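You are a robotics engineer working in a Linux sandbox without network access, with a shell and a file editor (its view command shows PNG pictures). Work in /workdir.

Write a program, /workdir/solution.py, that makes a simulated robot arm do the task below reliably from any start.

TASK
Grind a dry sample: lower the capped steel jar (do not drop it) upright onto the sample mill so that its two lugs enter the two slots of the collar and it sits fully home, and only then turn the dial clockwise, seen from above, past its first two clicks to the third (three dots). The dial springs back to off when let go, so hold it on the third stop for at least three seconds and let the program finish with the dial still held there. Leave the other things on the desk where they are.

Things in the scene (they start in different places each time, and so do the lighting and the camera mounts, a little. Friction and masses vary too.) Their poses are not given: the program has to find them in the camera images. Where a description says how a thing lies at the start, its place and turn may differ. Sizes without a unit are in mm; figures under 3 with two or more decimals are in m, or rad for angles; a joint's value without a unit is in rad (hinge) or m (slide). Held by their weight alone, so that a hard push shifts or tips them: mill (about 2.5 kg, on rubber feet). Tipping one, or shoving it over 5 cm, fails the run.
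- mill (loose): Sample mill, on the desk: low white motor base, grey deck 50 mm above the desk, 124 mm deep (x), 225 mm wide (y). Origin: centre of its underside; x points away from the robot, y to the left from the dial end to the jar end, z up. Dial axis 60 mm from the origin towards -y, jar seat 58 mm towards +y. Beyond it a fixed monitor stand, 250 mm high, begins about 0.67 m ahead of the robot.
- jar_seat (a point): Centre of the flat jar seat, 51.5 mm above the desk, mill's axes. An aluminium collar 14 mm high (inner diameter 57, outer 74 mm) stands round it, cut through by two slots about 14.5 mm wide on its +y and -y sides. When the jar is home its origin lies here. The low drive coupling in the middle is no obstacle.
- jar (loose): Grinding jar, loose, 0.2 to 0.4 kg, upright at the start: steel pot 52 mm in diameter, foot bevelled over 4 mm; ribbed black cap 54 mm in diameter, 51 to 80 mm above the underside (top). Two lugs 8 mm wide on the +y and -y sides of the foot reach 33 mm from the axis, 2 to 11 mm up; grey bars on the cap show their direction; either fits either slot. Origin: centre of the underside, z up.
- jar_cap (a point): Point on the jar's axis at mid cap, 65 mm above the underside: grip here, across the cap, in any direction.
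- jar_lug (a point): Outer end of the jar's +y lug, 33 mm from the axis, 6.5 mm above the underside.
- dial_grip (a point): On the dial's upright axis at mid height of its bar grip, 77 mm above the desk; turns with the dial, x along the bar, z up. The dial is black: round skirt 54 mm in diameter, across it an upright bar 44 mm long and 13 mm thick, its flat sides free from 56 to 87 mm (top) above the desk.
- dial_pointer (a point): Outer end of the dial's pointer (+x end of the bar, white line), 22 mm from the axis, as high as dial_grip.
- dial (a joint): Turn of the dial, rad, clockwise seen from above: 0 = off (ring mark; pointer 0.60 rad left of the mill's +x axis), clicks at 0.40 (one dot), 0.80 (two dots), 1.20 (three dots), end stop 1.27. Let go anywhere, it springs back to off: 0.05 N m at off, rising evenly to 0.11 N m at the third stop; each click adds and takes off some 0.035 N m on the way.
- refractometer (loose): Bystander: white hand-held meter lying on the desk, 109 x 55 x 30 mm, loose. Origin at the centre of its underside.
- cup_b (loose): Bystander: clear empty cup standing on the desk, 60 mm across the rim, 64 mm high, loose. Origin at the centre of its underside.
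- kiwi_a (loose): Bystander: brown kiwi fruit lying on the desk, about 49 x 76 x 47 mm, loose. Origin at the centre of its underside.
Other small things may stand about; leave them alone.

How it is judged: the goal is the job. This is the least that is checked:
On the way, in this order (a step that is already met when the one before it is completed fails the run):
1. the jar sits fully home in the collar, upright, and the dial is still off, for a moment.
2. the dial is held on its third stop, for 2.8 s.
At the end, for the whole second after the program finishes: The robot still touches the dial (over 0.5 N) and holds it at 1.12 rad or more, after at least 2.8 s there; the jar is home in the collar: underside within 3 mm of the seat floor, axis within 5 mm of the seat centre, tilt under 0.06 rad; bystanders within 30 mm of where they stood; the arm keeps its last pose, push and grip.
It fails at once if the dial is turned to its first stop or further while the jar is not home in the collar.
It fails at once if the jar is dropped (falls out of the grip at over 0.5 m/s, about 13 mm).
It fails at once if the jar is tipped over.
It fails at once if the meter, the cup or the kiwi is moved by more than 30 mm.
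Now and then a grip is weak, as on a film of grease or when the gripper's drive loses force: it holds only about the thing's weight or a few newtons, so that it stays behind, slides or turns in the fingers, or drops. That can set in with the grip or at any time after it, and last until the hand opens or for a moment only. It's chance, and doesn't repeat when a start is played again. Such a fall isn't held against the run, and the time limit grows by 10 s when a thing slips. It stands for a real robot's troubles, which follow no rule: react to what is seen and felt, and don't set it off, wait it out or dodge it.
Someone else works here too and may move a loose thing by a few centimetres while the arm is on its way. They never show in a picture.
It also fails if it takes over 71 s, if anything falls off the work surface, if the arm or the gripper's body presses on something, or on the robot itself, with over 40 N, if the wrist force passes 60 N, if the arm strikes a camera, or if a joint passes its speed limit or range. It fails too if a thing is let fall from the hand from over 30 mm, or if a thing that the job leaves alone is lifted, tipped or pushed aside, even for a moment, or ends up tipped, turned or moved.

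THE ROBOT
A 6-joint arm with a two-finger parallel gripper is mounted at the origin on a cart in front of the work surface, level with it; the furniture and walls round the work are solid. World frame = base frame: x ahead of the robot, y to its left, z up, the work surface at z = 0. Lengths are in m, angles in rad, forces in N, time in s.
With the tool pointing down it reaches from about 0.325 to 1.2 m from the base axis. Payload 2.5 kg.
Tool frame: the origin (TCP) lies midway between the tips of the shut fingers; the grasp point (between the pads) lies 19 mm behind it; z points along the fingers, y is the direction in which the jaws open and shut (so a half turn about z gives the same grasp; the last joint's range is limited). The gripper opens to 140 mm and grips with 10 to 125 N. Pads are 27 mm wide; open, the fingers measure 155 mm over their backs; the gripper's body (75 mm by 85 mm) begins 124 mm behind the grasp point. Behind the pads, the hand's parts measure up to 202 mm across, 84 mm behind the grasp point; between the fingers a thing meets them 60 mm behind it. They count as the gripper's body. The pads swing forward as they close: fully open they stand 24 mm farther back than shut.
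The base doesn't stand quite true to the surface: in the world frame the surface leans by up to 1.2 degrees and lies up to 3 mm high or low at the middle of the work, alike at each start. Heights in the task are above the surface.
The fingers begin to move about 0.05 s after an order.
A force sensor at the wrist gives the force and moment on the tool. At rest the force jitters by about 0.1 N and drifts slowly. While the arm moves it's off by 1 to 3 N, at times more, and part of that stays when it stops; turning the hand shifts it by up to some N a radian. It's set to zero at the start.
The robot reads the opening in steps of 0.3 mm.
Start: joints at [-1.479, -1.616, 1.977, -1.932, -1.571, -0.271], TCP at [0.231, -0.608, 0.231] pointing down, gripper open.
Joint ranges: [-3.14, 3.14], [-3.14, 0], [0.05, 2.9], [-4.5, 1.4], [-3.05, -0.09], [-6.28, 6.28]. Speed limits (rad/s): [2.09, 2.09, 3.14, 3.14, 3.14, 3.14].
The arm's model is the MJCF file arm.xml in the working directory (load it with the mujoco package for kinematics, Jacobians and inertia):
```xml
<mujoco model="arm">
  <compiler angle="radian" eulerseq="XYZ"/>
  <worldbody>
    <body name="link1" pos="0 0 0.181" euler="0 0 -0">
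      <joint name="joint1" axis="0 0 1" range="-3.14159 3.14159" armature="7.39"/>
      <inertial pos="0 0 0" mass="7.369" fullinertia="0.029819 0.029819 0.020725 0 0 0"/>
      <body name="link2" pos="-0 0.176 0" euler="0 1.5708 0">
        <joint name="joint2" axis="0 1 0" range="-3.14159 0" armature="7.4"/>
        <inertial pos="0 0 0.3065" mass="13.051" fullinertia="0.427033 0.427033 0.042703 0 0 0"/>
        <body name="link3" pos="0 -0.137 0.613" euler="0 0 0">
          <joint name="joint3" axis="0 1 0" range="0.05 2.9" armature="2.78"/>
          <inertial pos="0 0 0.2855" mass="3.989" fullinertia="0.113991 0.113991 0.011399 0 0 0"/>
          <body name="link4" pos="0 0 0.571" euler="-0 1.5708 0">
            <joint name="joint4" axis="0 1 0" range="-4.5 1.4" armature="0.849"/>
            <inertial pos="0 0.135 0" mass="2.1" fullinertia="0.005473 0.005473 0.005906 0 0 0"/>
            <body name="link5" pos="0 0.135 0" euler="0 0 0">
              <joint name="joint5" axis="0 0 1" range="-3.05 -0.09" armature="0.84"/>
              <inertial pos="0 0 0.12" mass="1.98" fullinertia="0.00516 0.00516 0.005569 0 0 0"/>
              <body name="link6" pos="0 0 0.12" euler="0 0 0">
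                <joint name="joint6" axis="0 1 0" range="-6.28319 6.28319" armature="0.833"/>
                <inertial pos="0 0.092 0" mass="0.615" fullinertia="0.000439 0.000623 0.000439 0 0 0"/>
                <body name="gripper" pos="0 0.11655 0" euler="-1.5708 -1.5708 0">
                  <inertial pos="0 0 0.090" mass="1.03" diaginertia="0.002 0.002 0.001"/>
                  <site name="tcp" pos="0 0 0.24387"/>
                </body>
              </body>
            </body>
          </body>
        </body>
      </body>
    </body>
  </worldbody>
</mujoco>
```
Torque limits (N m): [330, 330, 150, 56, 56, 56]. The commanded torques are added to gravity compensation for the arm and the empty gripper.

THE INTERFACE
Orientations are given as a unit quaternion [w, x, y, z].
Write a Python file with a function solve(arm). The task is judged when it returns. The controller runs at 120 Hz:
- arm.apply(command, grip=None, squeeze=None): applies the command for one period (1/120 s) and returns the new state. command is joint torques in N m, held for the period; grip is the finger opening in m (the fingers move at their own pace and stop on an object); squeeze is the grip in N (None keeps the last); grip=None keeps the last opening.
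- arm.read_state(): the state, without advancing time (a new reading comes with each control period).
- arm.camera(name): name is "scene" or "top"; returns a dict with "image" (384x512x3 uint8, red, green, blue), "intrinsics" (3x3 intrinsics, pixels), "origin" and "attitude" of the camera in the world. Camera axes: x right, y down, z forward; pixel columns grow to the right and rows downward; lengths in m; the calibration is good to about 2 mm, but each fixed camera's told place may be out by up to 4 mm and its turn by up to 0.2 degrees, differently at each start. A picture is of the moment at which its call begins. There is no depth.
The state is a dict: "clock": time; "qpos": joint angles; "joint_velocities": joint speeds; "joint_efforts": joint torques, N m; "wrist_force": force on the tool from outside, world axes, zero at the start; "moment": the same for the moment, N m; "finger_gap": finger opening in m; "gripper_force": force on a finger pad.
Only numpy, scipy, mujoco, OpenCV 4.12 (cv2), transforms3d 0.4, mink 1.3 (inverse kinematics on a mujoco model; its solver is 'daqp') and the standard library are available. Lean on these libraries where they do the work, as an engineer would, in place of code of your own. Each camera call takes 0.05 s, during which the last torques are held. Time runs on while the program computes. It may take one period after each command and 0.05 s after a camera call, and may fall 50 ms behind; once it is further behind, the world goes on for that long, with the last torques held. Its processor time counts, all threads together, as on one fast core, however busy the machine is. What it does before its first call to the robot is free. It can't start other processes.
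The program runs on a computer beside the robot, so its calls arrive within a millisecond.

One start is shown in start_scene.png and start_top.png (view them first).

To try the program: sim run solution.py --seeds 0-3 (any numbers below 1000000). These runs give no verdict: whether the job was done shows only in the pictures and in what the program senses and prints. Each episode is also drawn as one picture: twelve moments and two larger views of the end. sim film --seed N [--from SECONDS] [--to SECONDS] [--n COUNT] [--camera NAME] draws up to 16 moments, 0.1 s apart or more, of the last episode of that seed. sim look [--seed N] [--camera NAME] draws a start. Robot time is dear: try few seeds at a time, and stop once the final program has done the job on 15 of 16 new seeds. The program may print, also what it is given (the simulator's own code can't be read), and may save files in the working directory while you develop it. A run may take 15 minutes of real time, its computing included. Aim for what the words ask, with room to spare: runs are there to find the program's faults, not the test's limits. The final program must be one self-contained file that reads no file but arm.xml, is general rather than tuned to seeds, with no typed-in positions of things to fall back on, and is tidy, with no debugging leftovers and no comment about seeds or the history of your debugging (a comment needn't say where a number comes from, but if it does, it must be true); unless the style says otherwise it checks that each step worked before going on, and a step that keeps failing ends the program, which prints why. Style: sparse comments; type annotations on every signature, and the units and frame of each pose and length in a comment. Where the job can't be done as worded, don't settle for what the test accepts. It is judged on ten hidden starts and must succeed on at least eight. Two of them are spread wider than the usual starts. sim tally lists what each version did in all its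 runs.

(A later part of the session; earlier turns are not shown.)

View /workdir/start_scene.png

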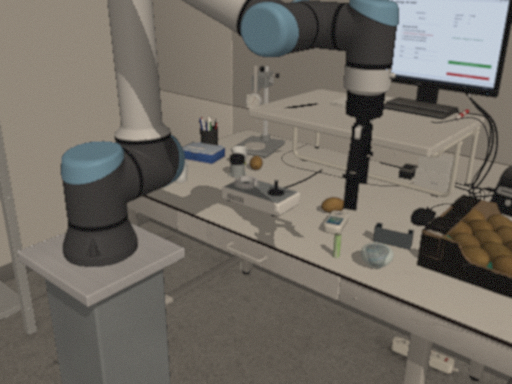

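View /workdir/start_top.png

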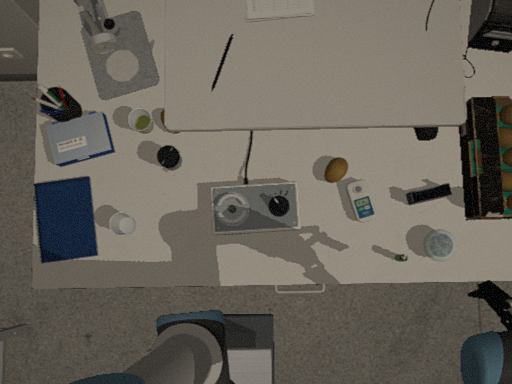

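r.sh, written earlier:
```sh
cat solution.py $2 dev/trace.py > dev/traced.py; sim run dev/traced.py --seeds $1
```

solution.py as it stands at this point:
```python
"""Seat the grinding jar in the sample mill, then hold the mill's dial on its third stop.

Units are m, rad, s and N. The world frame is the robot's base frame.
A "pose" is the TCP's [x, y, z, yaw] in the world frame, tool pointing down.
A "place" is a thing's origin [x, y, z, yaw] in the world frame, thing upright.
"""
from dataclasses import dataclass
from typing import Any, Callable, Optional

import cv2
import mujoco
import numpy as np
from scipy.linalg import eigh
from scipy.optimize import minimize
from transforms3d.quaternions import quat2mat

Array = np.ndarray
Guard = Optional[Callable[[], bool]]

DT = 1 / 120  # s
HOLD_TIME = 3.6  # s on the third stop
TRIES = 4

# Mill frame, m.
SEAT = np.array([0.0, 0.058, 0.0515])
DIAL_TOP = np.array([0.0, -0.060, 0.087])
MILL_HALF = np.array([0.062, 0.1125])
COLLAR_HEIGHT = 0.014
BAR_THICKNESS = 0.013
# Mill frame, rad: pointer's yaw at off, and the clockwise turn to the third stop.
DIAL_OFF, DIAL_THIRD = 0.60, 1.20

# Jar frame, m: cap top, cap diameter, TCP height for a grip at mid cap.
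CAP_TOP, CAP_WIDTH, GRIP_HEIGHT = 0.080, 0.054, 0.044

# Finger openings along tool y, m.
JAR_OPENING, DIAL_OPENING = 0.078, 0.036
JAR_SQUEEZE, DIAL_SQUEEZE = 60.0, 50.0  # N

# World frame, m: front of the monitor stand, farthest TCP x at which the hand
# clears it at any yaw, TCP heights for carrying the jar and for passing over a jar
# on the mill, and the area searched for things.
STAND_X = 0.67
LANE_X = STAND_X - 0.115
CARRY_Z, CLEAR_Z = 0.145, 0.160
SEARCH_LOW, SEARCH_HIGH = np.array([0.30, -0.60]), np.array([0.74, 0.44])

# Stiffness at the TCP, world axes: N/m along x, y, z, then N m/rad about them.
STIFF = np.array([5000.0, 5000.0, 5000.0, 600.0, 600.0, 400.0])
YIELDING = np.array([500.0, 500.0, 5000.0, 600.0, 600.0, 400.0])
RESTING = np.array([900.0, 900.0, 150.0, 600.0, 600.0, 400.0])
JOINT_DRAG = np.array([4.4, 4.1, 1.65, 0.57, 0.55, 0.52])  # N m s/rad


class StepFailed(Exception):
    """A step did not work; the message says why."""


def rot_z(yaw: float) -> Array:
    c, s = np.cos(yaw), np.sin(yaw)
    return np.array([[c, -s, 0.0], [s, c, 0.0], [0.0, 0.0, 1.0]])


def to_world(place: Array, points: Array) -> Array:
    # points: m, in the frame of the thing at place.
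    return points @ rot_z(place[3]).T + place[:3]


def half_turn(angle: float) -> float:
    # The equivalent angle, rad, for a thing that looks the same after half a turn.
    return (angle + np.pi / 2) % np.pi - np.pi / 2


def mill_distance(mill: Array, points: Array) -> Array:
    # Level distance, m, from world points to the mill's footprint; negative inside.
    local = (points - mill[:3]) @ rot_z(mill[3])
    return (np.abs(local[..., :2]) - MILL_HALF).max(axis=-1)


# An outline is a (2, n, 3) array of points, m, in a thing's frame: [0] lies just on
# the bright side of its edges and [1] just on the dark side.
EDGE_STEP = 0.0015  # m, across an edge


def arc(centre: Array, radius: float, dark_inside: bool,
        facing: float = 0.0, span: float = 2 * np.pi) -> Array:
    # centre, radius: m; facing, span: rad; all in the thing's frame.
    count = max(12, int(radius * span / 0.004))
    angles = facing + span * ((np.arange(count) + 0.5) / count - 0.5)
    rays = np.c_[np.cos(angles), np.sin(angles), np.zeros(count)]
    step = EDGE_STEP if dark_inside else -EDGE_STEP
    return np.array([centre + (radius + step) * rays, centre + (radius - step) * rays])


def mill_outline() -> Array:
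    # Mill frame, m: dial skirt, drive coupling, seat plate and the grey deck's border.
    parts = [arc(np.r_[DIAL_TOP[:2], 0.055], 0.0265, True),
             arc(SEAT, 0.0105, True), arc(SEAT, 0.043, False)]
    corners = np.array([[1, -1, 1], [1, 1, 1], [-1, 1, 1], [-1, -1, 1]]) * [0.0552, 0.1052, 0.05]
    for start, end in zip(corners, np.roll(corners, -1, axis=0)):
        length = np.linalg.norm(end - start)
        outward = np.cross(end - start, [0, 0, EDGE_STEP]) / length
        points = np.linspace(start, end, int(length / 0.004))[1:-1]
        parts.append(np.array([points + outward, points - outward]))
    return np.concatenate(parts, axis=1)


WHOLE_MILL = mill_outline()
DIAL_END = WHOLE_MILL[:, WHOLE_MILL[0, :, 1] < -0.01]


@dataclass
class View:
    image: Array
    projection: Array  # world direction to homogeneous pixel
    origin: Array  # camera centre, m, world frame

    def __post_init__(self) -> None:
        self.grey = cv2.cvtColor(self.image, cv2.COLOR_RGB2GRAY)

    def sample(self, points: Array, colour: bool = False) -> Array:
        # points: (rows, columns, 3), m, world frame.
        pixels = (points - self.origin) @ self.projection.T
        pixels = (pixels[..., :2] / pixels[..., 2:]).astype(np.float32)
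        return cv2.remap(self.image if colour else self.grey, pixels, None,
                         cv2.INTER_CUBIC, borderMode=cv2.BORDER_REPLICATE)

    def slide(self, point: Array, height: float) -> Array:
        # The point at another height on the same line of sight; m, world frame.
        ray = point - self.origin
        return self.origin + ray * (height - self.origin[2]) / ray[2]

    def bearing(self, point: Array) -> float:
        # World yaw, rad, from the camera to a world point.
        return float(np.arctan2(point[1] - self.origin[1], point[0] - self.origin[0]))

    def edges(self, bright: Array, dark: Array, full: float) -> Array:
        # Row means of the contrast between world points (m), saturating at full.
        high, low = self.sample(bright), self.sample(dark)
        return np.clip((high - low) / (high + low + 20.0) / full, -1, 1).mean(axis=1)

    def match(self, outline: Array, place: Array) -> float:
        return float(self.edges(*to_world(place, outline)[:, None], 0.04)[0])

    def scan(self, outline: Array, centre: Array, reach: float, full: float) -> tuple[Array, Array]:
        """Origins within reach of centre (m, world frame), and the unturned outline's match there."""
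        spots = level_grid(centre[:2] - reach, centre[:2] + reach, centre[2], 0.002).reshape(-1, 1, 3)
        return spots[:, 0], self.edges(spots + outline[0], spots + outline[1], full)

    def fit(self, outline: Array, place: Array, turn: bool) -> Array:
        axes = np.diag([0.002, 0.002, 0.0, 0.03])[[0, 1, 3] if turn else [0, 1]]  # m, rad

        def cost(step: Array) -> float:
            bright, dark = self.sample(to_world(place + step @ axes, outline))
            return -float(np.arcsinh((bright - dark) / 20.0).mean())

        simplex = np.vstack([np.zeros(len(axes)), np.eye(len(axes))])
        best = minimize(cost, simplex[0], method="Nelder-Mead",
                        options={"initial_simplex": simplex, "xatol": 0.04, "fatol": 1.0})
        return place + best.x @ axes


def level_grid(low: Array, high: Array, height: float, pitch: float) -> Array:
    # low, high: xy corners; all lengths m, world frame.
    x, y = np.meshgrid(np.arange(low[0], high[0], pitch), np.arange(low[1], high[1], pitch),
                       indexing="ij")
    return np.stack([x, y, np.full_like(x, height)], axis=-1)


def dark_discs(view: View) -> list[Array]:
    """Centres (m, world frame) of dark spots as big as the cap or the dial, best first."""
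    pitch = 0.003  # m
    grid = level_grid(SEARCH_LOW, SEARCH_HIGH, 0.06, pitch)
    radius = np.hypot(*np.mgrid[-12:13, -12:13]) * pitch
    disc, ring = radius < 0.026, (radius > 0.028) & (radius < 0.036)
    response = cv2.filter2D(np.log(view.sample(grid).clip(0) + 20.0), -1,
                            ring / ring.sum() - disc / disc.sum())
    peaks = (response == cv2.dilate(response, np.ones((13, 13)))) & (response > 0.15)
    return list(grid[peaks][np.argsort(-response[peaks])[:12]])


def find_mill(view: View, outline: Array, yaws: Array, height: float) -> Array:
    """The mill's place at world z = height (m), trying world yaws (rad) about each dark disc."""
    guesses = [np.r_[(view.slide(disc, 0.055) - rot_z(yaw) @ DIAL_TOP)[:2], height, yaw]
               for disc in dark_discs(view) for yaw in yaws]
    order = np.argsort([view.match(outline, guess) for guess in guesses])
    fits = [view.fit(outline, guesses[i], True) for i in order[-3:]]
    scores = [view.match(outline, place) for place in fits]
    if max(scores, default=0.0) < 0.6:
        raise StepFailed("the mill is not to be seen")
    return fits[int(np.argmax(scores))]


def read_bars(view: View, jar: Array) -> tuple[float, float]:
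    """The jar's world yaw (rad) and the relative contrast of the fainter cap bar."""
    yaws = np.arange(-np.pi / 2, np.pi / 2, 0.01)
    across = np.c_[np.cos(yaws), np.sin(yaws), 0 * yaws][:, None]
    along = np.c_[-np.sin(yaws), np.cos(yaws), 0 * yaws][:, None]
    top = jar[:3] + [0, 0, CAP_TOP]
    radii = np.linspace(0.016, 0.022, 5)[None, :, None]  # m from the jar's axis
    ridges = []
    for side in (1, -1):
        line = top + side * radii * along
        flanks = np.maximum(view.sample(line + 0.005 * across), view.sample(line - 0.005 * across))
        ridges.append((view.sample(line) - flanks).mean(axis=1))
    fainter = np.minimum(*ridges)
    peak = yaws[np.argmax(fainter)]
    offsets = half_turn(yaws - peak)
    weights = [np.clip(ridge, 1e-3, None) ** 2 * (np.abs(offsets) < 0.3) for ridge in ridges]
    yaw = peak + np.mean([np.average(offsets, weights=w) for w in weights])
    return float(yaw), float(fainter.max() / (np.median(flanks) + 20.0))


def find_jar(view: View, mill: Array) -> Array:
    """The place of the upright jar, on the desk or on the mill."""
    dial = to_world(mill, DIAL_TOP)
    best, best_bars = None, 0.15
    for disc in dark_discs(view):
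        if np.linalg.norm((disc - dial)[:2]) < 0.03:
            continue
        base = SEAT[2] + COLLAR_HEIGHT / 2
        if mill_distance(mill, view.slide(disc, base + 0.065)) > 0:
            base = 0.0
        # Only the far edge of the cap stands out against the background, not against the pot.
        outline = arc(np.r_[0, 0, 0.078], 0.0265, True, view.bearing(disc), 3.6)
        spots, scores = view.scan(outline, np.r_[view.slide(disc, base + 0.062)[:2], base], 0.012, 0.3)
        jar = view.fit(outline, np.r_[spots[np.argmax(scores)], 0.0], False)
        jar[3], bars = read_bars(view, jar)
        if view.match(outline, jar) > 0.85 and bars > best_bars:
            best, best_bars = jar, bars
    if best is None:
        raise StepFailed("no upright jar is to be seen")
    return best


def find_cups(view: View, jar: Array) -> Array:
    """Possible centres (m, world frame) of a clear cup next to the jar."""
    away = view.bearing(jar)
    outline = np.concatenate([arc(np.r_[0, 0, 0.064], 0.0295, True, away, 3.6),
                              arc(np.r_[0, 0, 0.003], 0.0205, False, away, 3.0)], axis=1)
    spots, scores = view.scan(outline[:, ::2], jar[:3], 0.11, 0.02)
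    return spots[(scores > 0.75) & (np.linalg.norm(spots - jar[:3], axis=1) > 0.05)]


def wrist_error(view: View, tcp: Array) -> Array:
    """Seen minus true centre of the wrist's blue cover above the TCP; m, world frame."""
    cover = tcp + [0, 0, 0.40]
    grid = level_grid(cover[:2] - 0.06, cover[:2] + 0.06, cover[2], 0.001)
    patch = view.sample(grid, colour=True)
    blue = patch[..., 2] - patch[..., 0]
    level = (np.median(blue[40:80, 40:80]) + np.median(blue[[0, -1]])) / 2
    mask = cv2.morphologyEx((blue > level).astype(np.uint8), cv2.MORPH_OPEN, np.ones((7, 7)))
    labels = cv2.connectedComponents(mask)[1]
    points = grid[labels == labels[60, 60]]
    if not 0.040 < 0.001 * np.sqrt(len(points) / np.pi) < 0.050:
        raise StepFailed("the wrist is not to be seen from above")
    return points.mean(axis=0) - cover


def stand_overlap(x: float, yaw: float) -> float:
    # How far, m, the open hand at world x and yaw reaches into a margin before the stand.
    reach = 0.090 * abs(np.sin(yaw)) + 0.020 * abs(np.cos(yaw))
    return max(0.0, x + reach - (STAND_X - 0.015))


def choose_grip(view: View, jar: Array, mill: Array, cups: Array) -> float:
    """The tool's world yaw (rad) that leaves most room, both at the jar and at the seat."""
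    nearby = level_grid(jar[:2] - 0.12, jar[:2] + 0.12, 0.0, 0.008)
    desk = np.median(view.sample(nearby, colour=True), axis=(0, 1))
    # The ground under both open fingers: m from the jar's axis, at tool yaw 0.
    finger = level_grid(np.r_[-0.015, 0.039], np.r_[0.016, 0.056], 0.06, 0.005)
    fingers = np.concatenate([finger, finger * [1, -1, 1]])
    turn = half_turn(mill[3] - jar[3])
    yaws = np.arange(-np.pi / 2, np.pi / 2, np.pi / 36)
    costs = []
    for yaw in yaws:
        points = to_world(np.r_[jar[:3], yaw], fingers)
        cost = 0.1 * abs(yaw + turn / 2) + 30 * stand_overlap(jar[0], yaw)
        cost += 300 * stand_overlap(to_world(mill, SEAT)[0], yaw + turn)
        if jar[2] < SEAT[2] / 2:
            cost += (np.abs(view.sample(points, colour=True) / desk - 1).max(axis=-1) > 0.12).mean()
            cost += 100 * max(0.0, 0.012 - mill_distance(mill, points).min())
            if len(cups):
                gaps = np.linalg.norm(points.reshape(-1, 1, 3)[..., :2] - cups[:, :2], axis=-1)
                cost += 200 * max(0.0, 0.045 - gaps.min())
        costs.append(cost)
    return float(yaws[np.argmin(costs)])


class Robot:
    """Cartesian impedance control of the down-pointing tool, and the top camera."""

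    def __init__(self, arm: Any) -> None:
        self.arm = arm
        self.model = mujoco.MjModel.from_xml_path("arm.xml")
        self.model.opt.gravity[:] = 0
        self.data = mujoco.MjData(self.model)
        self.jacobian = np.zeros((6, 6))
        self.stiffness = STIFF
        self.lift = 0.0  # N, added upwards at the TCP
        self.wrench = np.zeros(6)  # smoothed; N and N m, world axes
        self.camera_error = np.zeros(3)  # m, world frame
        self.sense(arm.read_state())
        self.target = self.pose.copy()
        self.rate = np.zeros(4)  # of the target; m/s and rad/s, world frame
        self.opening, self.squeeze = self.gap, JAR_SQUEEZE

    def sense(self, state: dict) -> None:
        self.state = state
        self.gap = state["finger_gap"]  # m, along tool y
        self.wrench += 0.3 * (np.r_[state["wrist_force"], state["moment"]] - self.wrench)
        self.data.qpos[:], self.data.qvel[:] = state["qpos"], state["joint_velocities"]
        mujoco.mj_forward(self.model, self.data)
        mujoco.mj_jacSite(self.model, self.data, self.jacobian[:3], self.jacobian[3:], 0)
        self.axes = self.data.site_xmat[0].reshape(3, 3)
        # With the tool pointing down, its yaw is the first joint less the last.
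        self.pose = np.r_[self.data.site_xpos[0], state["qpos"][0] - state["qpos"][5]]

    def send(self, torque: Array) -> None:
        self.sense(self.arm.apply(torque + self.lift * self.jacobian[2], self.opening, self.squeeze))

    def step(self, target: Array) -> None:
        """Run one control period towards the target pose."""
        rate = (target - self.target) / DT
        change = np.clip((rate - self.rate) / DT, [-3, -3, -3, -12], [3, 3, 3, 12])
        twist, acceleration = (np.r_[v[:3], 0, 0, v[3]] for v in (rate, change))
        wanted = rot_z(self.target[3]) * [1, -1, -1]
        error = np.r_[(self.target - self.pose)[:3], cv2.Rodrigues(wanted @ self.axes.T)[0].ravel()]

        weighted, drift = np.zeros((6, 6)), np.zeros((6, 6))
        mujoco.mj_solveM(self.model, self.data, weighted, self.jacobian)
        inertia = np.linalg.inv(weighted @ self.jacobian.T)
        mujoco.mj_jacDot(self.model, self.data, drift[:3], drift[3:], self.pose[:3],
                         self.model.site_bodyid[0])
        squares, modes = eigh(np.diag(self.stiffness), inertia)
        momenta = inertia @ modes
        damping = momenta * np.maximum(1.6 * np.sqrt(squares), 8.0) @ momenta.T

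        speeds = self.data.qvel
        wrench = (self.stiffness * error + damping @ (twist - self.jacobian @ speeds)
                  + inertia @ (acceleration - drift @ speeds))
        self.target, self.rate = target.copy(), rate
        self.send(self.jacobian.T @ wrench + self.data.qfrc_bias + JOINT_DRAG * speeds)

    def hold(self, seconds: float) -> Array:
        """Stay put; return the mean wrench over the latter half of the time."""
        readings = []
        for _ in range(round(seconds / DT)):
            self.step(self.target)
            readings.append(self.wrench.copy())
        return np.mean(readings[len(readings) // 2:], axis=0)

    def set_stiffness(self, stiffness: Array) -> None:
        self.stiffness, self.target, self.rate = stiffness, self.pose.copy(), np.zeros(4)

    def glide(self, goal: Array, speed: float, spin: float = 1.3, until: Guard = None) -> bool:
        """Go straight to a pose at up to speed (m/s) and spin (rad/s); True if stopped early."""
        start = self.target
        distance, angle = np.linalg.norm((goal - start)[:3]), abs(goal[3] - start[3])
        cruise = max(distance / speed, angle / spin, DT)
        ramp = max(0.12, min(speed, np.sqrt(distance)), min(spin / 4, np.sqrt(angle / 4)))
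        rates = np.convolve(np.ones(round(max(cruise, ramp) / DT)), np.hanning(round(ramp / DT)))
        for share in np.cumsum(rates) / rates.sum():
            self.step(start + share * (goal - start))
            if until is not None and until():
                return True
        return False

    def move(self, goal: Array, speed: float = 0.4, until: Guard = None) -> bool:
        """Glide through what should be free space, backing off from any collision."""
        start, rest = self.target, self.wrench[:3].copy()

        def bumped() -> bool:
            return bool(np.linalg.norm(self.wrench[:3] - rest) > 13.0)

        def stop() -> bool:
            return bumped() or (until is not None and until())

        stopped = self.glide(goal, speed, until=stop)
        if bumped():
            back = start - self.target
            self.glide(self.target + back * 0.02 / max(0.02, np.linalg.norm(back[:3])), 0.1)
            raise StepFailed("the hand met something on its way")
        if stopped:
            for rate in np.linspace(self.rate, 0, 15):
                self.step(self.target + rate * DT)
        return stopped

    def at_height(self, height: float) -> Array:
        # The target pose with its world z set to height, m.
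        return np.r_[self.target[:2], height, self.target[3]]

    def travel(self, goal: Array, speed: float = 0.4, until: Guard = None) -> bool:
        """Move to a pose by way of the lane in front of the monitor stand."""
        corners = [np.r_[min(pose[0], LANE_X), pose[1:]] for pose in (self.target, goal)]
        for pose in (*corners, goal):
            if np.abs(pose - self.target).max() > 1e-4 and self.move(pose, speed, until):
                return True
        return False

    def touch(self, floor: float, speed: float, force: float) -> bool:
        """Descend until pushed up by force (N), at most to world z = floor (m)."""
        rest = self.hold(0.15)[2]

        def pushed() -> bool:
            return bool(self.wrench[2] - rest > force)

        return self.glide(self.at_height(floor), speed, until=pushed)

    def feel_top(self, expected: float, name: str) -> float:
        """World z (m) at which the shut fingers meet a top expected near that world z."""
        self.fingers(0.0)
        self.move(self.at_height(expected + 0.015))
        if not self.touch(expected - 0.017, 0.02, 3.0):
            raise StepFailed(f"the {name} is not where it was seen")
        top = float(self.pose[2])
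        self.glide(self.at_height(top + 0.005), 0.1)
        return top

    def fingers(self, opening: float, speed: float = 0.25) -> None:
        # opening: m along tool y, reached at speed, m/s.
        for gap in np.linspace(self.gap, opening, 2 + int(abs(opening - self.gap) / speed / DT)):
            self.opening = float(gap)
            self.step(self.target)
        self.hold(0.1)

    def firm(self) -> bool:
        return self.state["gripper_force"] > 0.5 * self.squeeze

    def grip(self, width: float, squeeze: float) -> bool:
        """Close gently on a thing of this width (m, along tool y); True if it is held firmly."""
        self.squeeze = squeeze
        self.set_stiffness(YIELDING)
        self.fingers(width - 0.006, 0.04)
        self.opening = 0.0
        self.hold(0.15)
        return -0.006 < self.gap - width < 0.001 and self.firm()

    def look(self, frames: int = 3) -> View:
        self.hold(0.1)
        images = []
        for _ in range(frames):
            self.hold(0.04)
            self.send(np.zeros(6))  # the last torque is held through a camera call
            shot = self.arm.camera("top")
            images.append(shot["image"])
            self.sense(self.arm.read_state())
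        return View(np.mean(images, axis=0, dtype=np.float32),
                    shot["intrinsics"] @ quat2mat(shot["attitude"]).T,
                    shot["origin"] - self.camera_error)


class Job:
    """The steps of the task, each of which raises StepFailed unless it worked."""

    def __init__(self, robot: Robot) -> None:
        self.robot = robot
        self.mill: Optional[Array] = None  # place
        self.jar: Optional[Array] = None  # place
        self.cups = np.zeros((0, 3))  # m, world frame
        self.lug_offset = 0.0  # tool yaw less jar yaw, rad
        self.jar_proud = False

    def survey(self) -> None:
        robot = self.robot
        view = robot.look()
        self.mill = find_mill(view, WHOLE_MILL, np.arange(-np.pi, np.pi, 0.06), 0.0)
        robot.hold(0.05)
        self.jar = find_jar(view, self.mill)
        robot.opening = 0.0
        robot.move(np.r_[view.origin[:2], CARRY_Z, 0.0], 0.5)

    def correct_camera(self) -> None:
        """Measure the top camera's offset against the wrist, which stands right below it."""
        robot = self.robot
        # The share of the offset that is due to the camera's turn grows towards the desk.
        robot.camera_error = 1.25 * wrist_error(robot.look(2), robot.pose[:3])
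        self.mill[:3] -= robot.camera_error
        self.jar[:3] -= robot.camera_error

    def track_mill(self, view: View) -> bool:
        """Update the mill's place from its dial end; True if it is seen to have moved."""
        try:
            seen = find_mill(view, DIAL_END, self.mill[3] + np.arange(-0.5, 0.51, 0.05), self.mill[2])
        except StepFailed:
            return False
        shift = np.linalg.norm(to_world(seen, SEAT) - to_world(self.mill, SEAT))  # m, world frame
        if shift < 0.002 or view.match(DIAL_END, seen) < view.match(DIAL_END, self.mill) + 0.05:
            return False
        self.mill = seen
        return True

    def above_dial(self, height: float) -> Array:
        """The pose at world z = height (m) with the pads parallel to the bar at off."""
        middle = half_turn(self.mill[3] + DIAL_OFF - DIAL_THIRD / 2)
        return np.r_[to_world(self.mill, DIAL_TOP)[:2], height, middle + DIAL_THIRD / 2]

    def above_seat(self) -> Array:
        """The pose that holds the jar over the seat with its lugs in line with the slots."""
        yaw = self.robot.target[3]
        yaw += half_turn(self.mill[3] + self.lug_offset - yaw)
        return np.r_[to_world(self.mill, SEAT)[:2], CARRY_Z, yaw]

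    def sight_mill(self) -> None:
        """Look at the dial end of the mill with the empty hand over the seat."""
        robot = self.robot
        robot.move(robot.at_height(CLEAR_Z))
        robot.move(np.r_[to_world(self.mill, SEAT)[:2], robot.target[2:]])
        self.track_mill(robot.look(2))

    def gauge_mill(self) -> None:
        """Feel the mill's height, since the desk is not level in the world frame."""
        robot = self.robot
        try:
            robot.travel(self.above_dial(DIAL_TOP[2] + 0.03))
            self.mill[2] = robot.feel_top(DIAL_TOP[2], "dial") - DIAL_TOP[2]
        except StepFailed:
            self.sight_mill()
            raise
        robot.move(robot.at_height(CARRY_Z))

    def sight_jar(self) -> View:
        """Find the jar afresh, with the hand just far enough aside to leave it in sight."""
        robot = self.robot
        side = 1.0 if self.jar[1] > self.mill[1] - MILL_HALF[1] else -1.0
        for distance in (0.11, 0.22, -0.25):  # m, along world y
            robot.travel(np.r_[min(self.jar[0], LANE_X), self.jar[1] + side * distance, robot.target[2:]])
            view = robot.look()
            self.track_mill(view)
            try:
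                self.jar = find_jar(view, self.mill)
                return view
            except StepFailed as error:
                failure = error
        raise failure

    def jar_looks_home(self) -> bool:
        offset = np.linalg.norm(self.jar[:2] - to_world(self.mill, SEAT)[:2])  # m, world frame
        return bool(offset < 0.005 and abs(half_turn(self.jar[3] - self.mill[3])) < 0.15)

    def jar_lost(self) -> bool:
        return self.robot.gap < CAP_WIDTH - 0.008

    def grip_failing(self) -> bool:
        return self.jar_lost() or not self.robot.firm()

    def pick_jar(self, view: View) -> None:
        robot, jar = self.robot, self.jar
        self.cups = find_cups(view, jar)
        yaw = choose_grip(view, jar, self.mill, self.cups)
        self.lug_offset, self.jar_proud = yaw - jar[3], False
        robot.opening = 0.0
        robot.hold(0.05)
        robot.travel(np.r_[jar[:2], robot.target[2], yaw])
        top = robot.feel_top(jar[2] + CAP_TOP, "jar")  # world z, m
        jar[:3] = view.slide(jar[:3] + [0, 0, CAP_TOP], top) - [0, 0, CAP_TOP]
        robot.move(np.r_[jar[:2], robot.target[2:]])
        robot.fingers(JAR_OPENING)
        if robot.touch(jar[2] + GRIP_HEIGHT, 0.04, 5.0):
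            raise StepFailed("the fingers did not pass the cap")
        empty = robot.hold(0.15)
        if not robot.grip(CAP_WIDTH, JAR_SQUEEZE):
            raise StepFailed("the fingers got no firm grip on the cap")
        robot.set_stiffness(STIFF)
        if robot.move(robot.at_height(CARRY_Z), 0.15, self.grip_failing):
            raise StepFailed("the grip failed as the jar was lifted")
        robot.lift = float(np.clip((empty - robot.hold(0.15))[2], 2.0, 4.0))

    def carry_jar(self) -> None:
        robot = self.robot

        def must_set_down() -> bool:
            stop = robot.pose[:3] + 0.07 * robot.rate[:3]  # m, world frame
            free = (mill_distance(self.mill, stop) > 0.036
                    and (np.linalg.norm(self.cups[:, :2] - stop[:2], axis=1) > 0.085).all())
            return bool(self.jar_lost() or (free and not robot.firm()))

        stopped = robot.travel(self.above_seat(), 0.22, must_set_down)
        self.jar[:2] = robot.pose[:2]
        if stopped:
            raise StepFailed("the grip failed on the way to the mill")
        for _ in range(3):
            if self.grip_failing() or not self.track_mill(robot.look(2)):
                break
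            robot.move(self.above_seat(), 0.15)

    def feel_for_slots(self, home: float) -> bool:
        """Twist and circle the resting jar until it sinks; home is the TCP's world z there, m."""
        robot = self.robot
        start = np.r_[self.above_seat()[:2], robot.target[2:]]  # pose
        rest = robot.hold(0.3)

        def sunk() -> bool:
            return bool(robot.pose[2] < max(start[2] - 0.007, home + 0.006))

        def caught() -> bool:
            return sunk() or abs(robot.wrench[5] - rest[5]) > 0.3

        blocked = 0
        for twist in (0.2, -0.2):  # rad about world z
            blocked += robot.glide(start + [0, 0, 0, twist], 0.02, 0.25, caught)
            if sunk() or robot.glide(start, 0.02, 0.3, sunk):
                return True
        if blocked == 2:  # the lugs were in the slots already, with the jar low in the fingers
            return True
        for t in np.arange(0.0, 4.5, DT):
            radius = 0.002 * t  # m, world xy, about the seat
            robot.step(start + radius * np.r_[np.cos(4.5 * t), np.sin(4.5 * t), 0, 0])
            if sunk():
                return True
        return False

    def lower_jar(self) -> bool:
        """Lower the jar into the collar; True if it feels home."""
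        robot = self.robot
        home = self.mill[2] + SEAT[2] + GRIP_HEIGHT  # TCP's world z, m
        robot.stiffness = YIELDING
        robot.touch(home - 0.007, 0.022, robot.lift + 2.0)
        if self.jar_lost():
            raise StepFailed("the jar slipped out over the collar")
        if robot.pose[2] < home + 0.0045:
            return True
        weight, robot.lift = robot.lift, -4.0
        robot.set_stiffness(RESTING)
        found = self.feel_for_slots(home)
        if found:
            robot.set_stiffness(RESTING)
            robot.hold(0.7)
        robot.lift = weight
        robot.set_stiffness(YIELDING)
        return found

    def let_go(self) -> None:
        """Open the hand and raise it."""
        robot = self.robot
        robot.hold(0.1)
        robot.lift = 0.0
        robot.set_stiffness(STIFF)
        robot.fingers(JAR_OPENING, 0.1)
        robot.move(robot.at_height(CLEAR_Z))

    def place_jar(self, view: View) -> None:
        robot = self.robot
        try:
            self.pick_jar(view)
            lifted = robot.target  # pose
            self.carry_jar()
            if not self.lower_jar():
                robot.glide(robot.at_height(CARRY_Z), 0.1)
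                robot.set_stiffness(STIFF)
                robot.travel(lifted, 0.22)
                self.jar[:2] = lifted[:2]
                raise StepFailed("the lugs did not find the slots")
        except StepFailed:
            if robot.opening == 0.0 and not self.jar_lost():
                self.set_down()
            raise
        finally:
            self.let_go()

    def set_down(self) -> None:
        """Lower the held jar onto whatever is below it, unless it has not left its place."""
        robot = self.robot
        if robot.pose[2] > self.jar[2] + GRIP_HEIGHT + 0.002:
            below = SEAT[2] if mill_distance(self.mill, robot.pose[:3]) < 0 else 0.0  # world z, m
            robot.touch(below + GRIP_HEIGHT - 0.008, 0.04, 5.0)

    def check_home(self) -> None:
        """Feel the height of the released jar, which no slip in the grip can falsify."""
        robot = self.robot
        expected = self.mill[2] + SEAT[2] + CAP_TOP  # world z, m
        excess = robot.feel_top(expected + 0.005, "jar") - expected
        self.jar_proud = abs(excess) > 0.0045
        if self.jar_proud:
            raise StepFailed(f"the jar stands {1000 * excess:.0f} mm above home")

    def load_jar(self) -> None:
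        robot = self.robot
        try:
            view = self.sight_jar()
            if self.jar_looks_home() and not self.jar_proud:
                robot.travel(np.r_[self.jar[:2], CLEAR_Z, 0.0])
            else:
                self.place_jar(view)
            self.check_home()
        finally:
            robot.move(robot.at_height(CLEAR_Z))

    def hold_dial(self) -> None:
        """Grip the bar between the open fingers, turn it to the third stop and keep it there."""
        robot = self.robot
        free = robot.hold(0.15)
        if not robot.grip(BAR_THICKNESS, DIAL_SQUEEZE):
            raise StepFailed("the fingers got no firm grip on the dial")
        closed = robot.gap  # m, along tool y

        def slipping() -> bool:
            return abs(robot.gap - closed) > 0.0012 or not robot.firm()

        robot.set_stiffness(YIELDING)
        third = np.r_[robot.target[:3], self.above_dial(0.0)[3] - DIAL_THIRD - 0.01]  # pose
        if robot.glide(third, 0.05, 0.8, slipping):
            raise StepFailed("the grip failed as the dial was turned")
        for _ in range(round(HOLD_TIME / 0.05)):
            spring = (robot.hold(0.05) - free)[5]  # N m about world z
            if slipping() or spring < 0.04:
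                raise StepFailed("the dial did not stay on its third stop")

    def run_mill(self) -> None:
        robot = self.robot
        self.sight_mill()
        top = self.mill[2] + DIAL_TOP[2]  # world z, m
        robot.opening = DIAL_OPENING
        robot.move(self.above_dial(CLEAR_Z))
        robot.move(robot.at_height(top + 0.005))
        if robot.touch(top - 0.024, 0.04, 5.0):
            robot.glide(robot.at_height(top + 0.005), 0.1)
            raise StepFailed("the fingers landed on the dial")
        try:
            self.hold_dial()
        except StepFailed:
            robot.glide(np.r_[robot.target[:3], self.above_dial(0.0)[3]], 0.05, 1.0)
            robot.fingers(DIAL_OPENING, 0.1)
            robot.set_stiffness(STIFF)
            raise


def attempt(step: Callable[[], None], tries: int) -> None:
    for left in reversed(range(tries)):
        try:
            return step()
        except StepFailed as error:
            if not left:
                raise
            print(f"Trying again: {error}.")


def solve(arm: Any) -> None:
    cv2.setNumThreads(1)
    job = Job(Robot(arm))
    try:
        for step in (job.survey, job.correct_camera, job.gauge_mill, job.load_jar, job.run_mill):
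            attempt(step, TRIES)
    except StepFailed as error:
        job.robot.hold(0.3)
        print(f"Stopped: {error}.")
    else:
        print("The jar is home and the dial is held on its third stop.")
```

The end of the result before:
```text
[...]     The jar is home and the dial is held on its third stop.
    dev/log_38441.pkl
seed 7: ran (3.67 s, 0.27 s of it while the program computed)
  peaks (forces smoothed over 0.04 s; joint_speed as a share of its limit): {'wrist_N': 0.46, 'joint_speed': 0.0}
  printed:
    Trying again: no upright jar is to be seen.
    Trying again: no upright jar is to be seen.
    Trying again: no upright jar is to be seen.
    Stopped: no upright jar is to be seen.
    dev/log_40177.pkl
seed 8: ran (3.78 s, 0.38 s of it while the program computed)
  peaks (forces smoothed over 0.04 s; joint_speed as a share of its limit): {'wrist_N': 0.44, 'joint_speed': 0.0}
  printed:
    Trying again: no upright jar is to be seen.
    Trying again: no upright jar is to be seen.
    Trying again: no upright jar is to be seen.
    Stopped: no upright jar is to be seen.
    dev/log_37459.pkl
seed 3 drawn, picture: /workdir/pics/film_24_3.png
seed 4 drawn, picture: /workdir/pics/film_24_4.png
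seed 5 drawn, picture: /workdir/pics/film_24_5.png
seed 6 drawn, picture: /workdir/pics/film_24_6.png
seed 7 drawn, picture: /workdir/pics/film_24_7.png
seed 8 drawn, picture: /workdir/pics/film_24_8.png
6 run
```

```bash
cd /workdir; python - <<'E'
s=open('solution.py').read()
s=s.replace('''        jar[3], bars = read_bars(view, jar)
        if view.match(outline, jar) > 0.85 and bars > best_bars:''','''        if view.match(outline, jar) < 0.85:
            continue
        jar[3], bars = read_bars(view, jar)
        if bars > best_bars:''')
s=s.replace('''    fainter = np.minimum(*ridges)
    peak = yaws[np.argmax(fainter)]''','''    both = 0.75 * np.minimum(*ridges) + 0.25 * np.maximum(*ridges)
    peak = yaws[np.argmax(both)]''').replace("fainter.max()","both.max()").replace("the fainter cap bar","the bars on its cap").replace("None, 0.15","None, 0.12")
open('solution.py','w').write(s)
E
cat > dev/t2.py <<'E'
import sys,pickle,glob; sys.path.insert(0,'.')
from solution import *
import solution
np.set_printoptions(precision=4,suppress=True,linewidth=200)
rb=solution.read_bars; C=[];I=[]
def r(v,j): x=rb(v,j); C.append(round(x[1],2)); return x
solution.read_bars=r
for f in sys.argv[1:]:
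    for k,(t,im,P,o) in enumerate(pickle.load(open(f,'rb'))[1]):
        v=View(im.astype(np.float32),P,o)
        if k==0: M=find_mill(v,WHOLE_MILL,np.arange(-3.14,3.14,.06),0); o0=o
        elif t<3.9: continue
        C.clear()
        try: J=find_jar(v,M); I.append(v.sample(level_grid(J[:2]-.04,J[:2]+.0399,J[2]+.08,.0004)))
        except StepFailed: J=None
        print(f,round(t,1),round(v.match(DIAL_END,M+np.r_[o-o0,0]),2),J,C)
I+=[I[0]*0]*(-len(I)%8)
cv2.imwrite('dev/S.png',((np.vstack([np.hstack(I[i:i+8]) for i in range(0,len(I),8)]).clip(0,150)/150)**.6*255).astype(np.uint8))
E
python dev/t2.py dev/log_*
```

View /workdir/dev/S.png

```text
dev/log_37459.pkl 0.4 1.0 [ 0.387   0.1794  0.     -0.877 ] [1.0]
dev/log_37576.pkl 0.4 1.0 [0.5121 0.138  0.     1.467 ] [0.77, 0.04]
dev/log_38441.pkl 0.4 1.0 [0.533  0.2232 0.     0.334 ] [0.78, 0.02]
dev/log_38441.pkl 8.3 1.0 [0.5351 0.2232 0.     0.3345] [0.82, 0.02]
dev/log_38441.pkl 17.3 1.0 None [0.02]
dev/log_38441.pkl 23.9 1.0 None []
dev/log_38470.pkl 0.4 1.0 [0.4947 0.1013 0.     0.335 ] [0.98, 0.01]
dev/log_38470.pkl 4.1 1.0 [0.5104 0.0895 0.     0.3465] [0.36]
dev/log_38470.pkl 5.2 1.0 [0.5101 0.0896 0.     0.3609] [0.84]
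dev/log_38470.pkl 12.7 1.0 [0.5128 0.0888 0.     0.4068] [1.26, 0.01]
dev/log_38470.pkl 19.4 0.88 None [0.03]
dev/log_38470.pkl 25.7 1.0 None []
dev/log_39775.pkl 0.4 1.0 [ 0.5715  0.1186  0.     -1.485 ] [1.08, 0.01]
dev/log_39775.pkl 4.2 1.0 [ 0.5702  0.1169  0.     -1.4858] [0.6, 0.04]
dev/log_39775.pkl 11.2 1.0 None [0.03]
dev/log_39775.pkl 17.5 1.0 None [0.03]
dev/log_39997.pkl 0.4 1.0 [0.6465 0.1841 0.     1.5697] [1.32, 0.01]
dev/log_39997.pkl 4.3 1.0 [ 0.6515  0.1783  0.     -1.5719] [1.32, 0.01]
dev/log_39997.pkl 11.8 1.0 None [0.02]
dev/log_39997.pkl 17.6 1.0 None [-0.01, 0.01]
dev/log_40015.pkl 0.4 1.0 [0.6214 0.1633 0.     1.0826] [0.85, 0.01]
dev/log_40173.pkl 0.4 1.0 [ 0.6011  0.1905  0.     -0.8486] [1.36, 0.02]
dev/log_40177.pkl 0.4 1.0 [ 0.6085  0.1877  0.     -1.0055] [0.86, 0.02]
```

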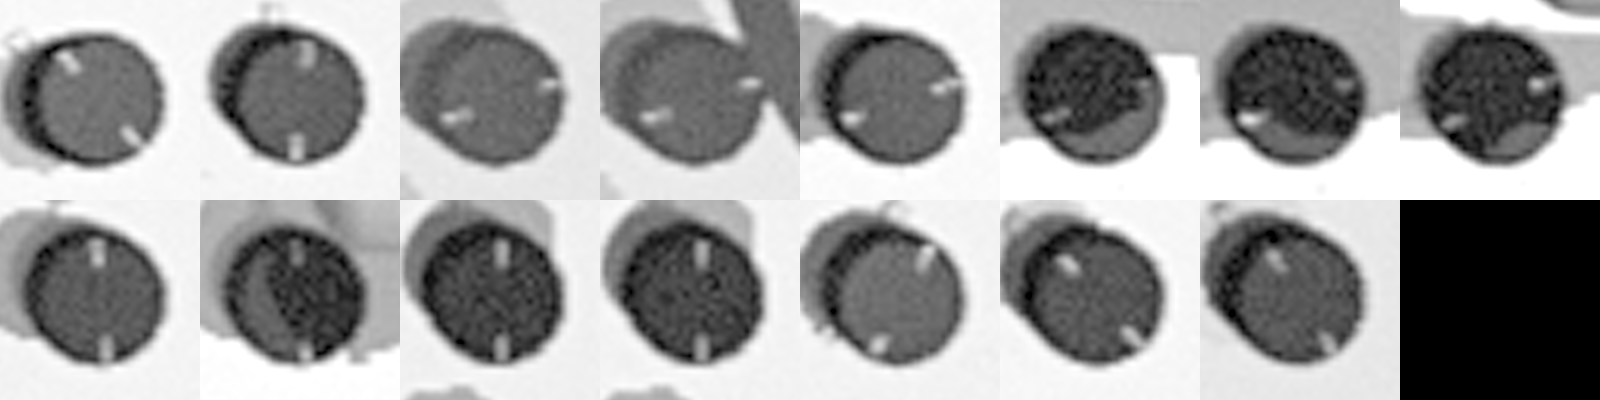

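```bash
cd /workdir; sed -i 's/(0.11, 0.22, -0.25)/(0.13, 0.22, -0.25)/' solution.py; sh dev/r.sh 3-5;  sh dev/r.sh 7-11
```

```text
seed 3: ran (42.42 s, 0.3 s of it while the program computed)
  peaks (forces smoothed over 0.04 s; joint_speed as a share of its limit): {'wrist_N': 9.96, 'joint_speed': 0.59}; upsets: ['jar was moved 25 mm at 5.6 s']
  printed:
    5.3 gauge_mill [ 0.5318 -0.1236  0.1444  0.6344] (array([-1.6669, -1.2826, -0.    ]), array([ 0.5298, -0.0637, -0.0015,  0.0345]))
    7.1 sight_jar [0.5549 0.2946 0.145  0.6344] [0.6106 0.1861 0.     1.0801]
    13.4 pick_jar [ 0.6101  0.1858  0.0477 -0.2618] (0.0, 0.052647)
    13.4 set_down [ 0.6101  0.1858  0.0477 -0.2618] None
    Trying again: the fingers got no firm grip on the cap.
    16.3 sight_jar [ 0.5549  0.3153  0.16   -0.2618] [0.6104 0.1839 0.     1.0966]
    23.4 pick_jar [0.61   0.1835 0.1441 0.2618] (4.0, 0.051338999999999996)
    27.7 lower_jar [ 0.528  -0.0057  0.0968 -0.8003] (True, array([0.2038, 0.0123, 2.7822]))
    30.7 check_home [ 0.5276 -0.0056  0.1371 -0.8004] 2.040256172704341
    41.1 hold_dial [ 0.5304 -0.1218  0.0619 -0.5753] (0.010790999999999999, array([-0.3333,  0.0787,  0.04  ,  0.4197,  0.5368,  0.1221]), array([-0.0014,  0.0018,  0.0619, -1.2097]))
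    The jar is home and the dial is held on its third stop.
    dev/log_40015.pkl
seed 4: ran (32.99 s, 0.15 s of it while the program computed)
  peaks (forces smoothed over 0.04 s; joint_speed as a share of its limit): {'wrist_N': 9.94, 'joint_speed': 0.48}
  printed:
    5.1 gauge_mill [ 0.476  -0.2117  0.1444  0.4099] (array([-6.3466,  3.2311,  0.    ]), array([ 0.4874, -0.1528, -0.0027, -0.1901]))
    7.2 sight_jar [0.555  0.3172 0.145  0.4098] [ 0.6075  0.1874  0.     -0.8507]
    14.1 pick_jar [0.6069 0.1874 0.1441 0.2618] (3.7477835420725367, 0.051011999999999995)
    19.0 lower_jar [ 0.4984 -0.0959  0.0952  0.9224] (True, array([ 0.0608, -0.0401,  2.4421]))
    22.0 check_home [ 0.4981 -0.0957  0.1355  0.9224] 1.7334107593238446
    31.7 hold_dial [ 0.4751 -0.2106  0.0606 -0.7998] (0.010790999999999999, array([ 0.0198, -0.4069, -0.2106,  0.2647,  0.4582,  0.1264]), array([-0.0009,  0.0011,  0.0606, -1.2097]))
    The jar is home and the dial is held on its third stop.
    dev/log_40173.pkl
seed 5: ran (34.17 s, 0.19 s of it while the program computed)
  peaks (forces smoothed over 0.04 s; joint_speed as a share of its limit): {'wrist_N': 12.67, 'joint_speed': 0.47}
  printed:
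    5.1 gauge_mill [ 0.4381 -0.1552  0.1444  0.5019] (array([-2.4727,  1.784 , -0.    ]), array([ 0.444 , -0.0955, -0.0014, -0.0981]))
    6.9 sight_jar [0.5144 0.2662 0.145  0.502 ] [0.5145 0.1363 0.     1.4656]
    13.8 pick_jar [ 0.5144  0.136   0.1443 -0.4363] (2.698064759623136, 0.051338999999999996)
    18.0 feel_for_slots [ 0.4472 -0.0377  0.1008 -1.9755] True
    18.7 lower_jar [ 0.4463 -0.038   0.0972 -1.9755] (True, array([-3.3898, -0.2677,  3.0609]))
    21.6 check_home [ 0.4462 -0.038   0.1371 -1.9755] 1.9236032766408173
    32.9 hold_dial [ 0.4371 -0.1545  0.062  -0.7077] (0.010790999999999999, array([-0.4232, -0.7239,  0.0575,  0.2234,  0.5151,  0.121 ]), array([-0.001 ,  0.0007,  0.062 , -1.2096]))
    The jar is home and the dial is held on its third stop.
    dev/log_37576.pkl
seed 3 drawn, picture: /workdir/pics/film_27_3.png
seed 4 drawn, picture: /workdir/pics/film_27_4.png
seed 5 drawn, picture: /workdir/pics/film_27_5.png
3 run
seed 7: ran (32.41 s, 0.14 s of it while the program computed)
  peaks (forces smoothed over 0.04 s; joint_speed as a share of its limit): {'wrist_N': 11.55, 'joint_speed': 0.49}
  printed:
    5.0 gauge_mill [ 0.4278 -0.1337  0.1444  0.4805] (array([-2.6335,  0.95  , -0.    ]), array([ 0.435 , -0.0741, -0.0008, -0.1195]))
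    7.0 sight_jar [0.555  0.3167 0.1451 0.4805] [ 0.6109  0.1869  0.     -1.012 ]
    13.9 pick_jar [0.6105 0.1864 0.1443 0.0873] (2.5059930592407618, 0.051338999999999996)
    18.5 lower_jar [ 0.4419 -0.016   0.0971  0.9798] (True, array([-0.0455,  0.4726,  2.44  ]))
    21.4 check_home [ 0.4416 -0.0158  0.1375  0.9798] 1.8682494063320398
    31.1 hold_dial [ 0.4262 -0.1357  0.0625 -0.7292] (0.010790999999999999, array([-0.6537, -1.5989, -0.2798, -0.3302,  0.5634,  0.1276]), array([-0.0016, -0.002 ,  0.0625, -1.2097]))
    The jar is home and the dial is held on its third stop.
    dev/log_40177.pkl
seed 8: ran (31.96 s, 0.17 s of it while the program computed)
  peaks (forces smoothed over 0.04 s; joint_speed as a share of its limit): {'wrist_N': 8.22, 'joint_speed': 0.48}; upsets: ['jar was moved 16 mm at 6.0 s']
  printed:
    5.3 gauge_mill [ 0.5219 -0.1041  0.1444  0.7222] (array([-2.9421,  0.1048, -0.    ]), array([ 0.5146, -0.0446, -0.001 ,  0.1222]))
    7.2 sight_jar [0.3899 0.3092 0.145  0.7223] [ 0.3992  0.1928  0.     -0.8799]
    14.1 pick_jar [ 0.3992  0.1916  0.1443 -0.4363] (2.459101771962167, 0.051338999999999996)
    18.0 lower_jar [0.5076 0.013  0.0973 0.5657] (True, array([0.0607, 0.0125, 2.7729]))
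    21.0 check_home [0.5073 0.0131 0.1375 0.5657] 2.0331951427211004
    30.7 hold_dial [ 0.521  -0.1039  0.0623 -0.4875] (0.010790999999999999, array([ 0.6556, -0.4928,  0.0514,  0.2738,  0.5525,  0.1129]), array([-0.0009,  0.0002,  0.0623, -1.2096]))
    The jar is home and the dial is held on its third stop.
    dev/log_37459.pkl
seed 9: ran (31.47 s, 0.17 s of it while the program computed)
  peaks (forces smoothed over 0.04 s; joint_speed as a share of its limit): {'wrist_N': 9.58, 'joint_speed': 0.58}; upsets: ['jar was moved 22 mm at 5.9 s']
  printed:
    5.3 gauge_mill [ 0.5529 -0.1492  0.1444  0.7188] (array([4.3569, 3.8536, 0.    ]), array([ 0.5457, -0.0896, -0.0021,  0.1188]))
    7.1 sight_jar [0.5112 0.2507 0.145  0.7187] [0.4923 0.1103 0.     0.5685]
    13.8 pick_jar [0.4919 0.1099 0.1441 1.3963] (3.5346810477688306, 0.051338999999999996)
    17.6 lower_jar [ 0.5389 -0.0319  0.0961  0.9465] (True, array([0.0866, 0.0992, 2.7352]))
    20.5 check_home [ 0.5386 -0.0317  0.1364  0.9466] 2.0864348987297276
    30.2 hold_dial [ 0.5514 -0.1464  0.0613 -0.4909] (0.010790999999999999, array([-0.4372,  1.2594, -0.0218,  0.6805,  0.5829,  0.1222]), array([-0.0014,  0.0028,  0.0613, -1.2096]))
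    The jar is home and the dial is held on its third stop.
    dev/log_37206.pkl
seed 10: ran (34.1 s, 0.17 s of it while the program computed)
  peaks (forces smoothed over 0.04 s; joint_speed as a share of its limit): {'wrist_N': 14.43, 'joint_speed': 0.47}
  printed:
    5.0 gauge_mill [ 0.4754 -0.1342  0.1444  0.4443] (array([-1.821 ,  1.7155, -0.    ]), array([ 0.4847, -0.0749, -0.0013, -0.1557]))
    6.9 sight_jar [0.5508 0.2851 0.145  0.4442] [0.5507 0.1551 0.     1.2182]
    13.9 pick_jar [ 0.5504  0.1543  0.1441 -0.6981] (3.6519896608407767, 0.051338999999999996)
    17.9 feel_for_slots [ 0.4906 -0.0181  0.0978 -2.0724] True
    18.6 lower_jar [ 0.4906 -0.0182  0.0971 -2.0723] (True, array([-3.0503, -0.6484,  2.8574]))
    21.5 check_home [ 0.4905 -0.0182  0.1371 -2.0723] 1.841582055462948
    32.8 hold_dial [ 0.4748 -0.1361  0.0621 -0.7654] (0.010790999999999999, array([-0.4694, -1.3255,  0.0537, -0.0131,  0.501 ,  0.1316]), array([-0.0006, -0.0019,  0.0621, -1.2097]))
    The jar is home and the dial is held on its third stop.
    dev/log_38824.pkl
seed 11: ran (39.07 s, 0.23 s of it while the program computed)
  peaks (forces smoothed over 0.04 s; joint_speed as a share of its limit): {'wrist_N': 9.02, 'joint_speed': 0.53}
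  printed:
    5.5 gauge_mill [ 0.5493 -0.2354  0.1444  0.3893] (array([-7.2532,  1.0111,  0.    ]), array([ 0.5618, -0.1766, -0.0037, -0.2107]))
    7.6 sight_jar [0.4516 0.2902 0.145  0.3894] [0.4517 0.1603 0.     1.0923]
    14.4 pick_jar [0.4516 0.1595 0.1443 1.3962] (2.4939363034424233, 0.051011999999999995)
    24.4 feel_for_slots [ 0.5676 -0.1186  0.0983  0.0933] True
    25.1 lower_jar [ 0.5675 -0.1192  0.0944  0.0933] (True, array([-6.458 ,  0.7535,  2.6048]))
    28.1 check_home [ 0.5674 -0.1191  0.1345  0.0932] 1.7414966519133934
    37.8 hold_dial [ 0.5487 -0.234   0.0596 -0.8204] (0.010790999999999999, array([-0.1099,  0.0709,  0.0023,  0.3904,  0.4211,  0.1148]), array([-0.0006,  0.0013,  0.0596, -1.2097]))
    The jar is home and the dial is held on its third stop.
    dev/log_37753.pkl
seed 7 drawn, picture: /workdir/pics/film_32_7.png
seed 8 drawn, picture: /workdir/pics/film_32_8.png
seed 9 drawn, picture: /workdir/pics/film_32_9.png
seed 10 drawn, picture: /workdir/pics/film_32_10.png
seed 11 drawn, picture: /workdir/pics/film_32_11.png
5 run
```

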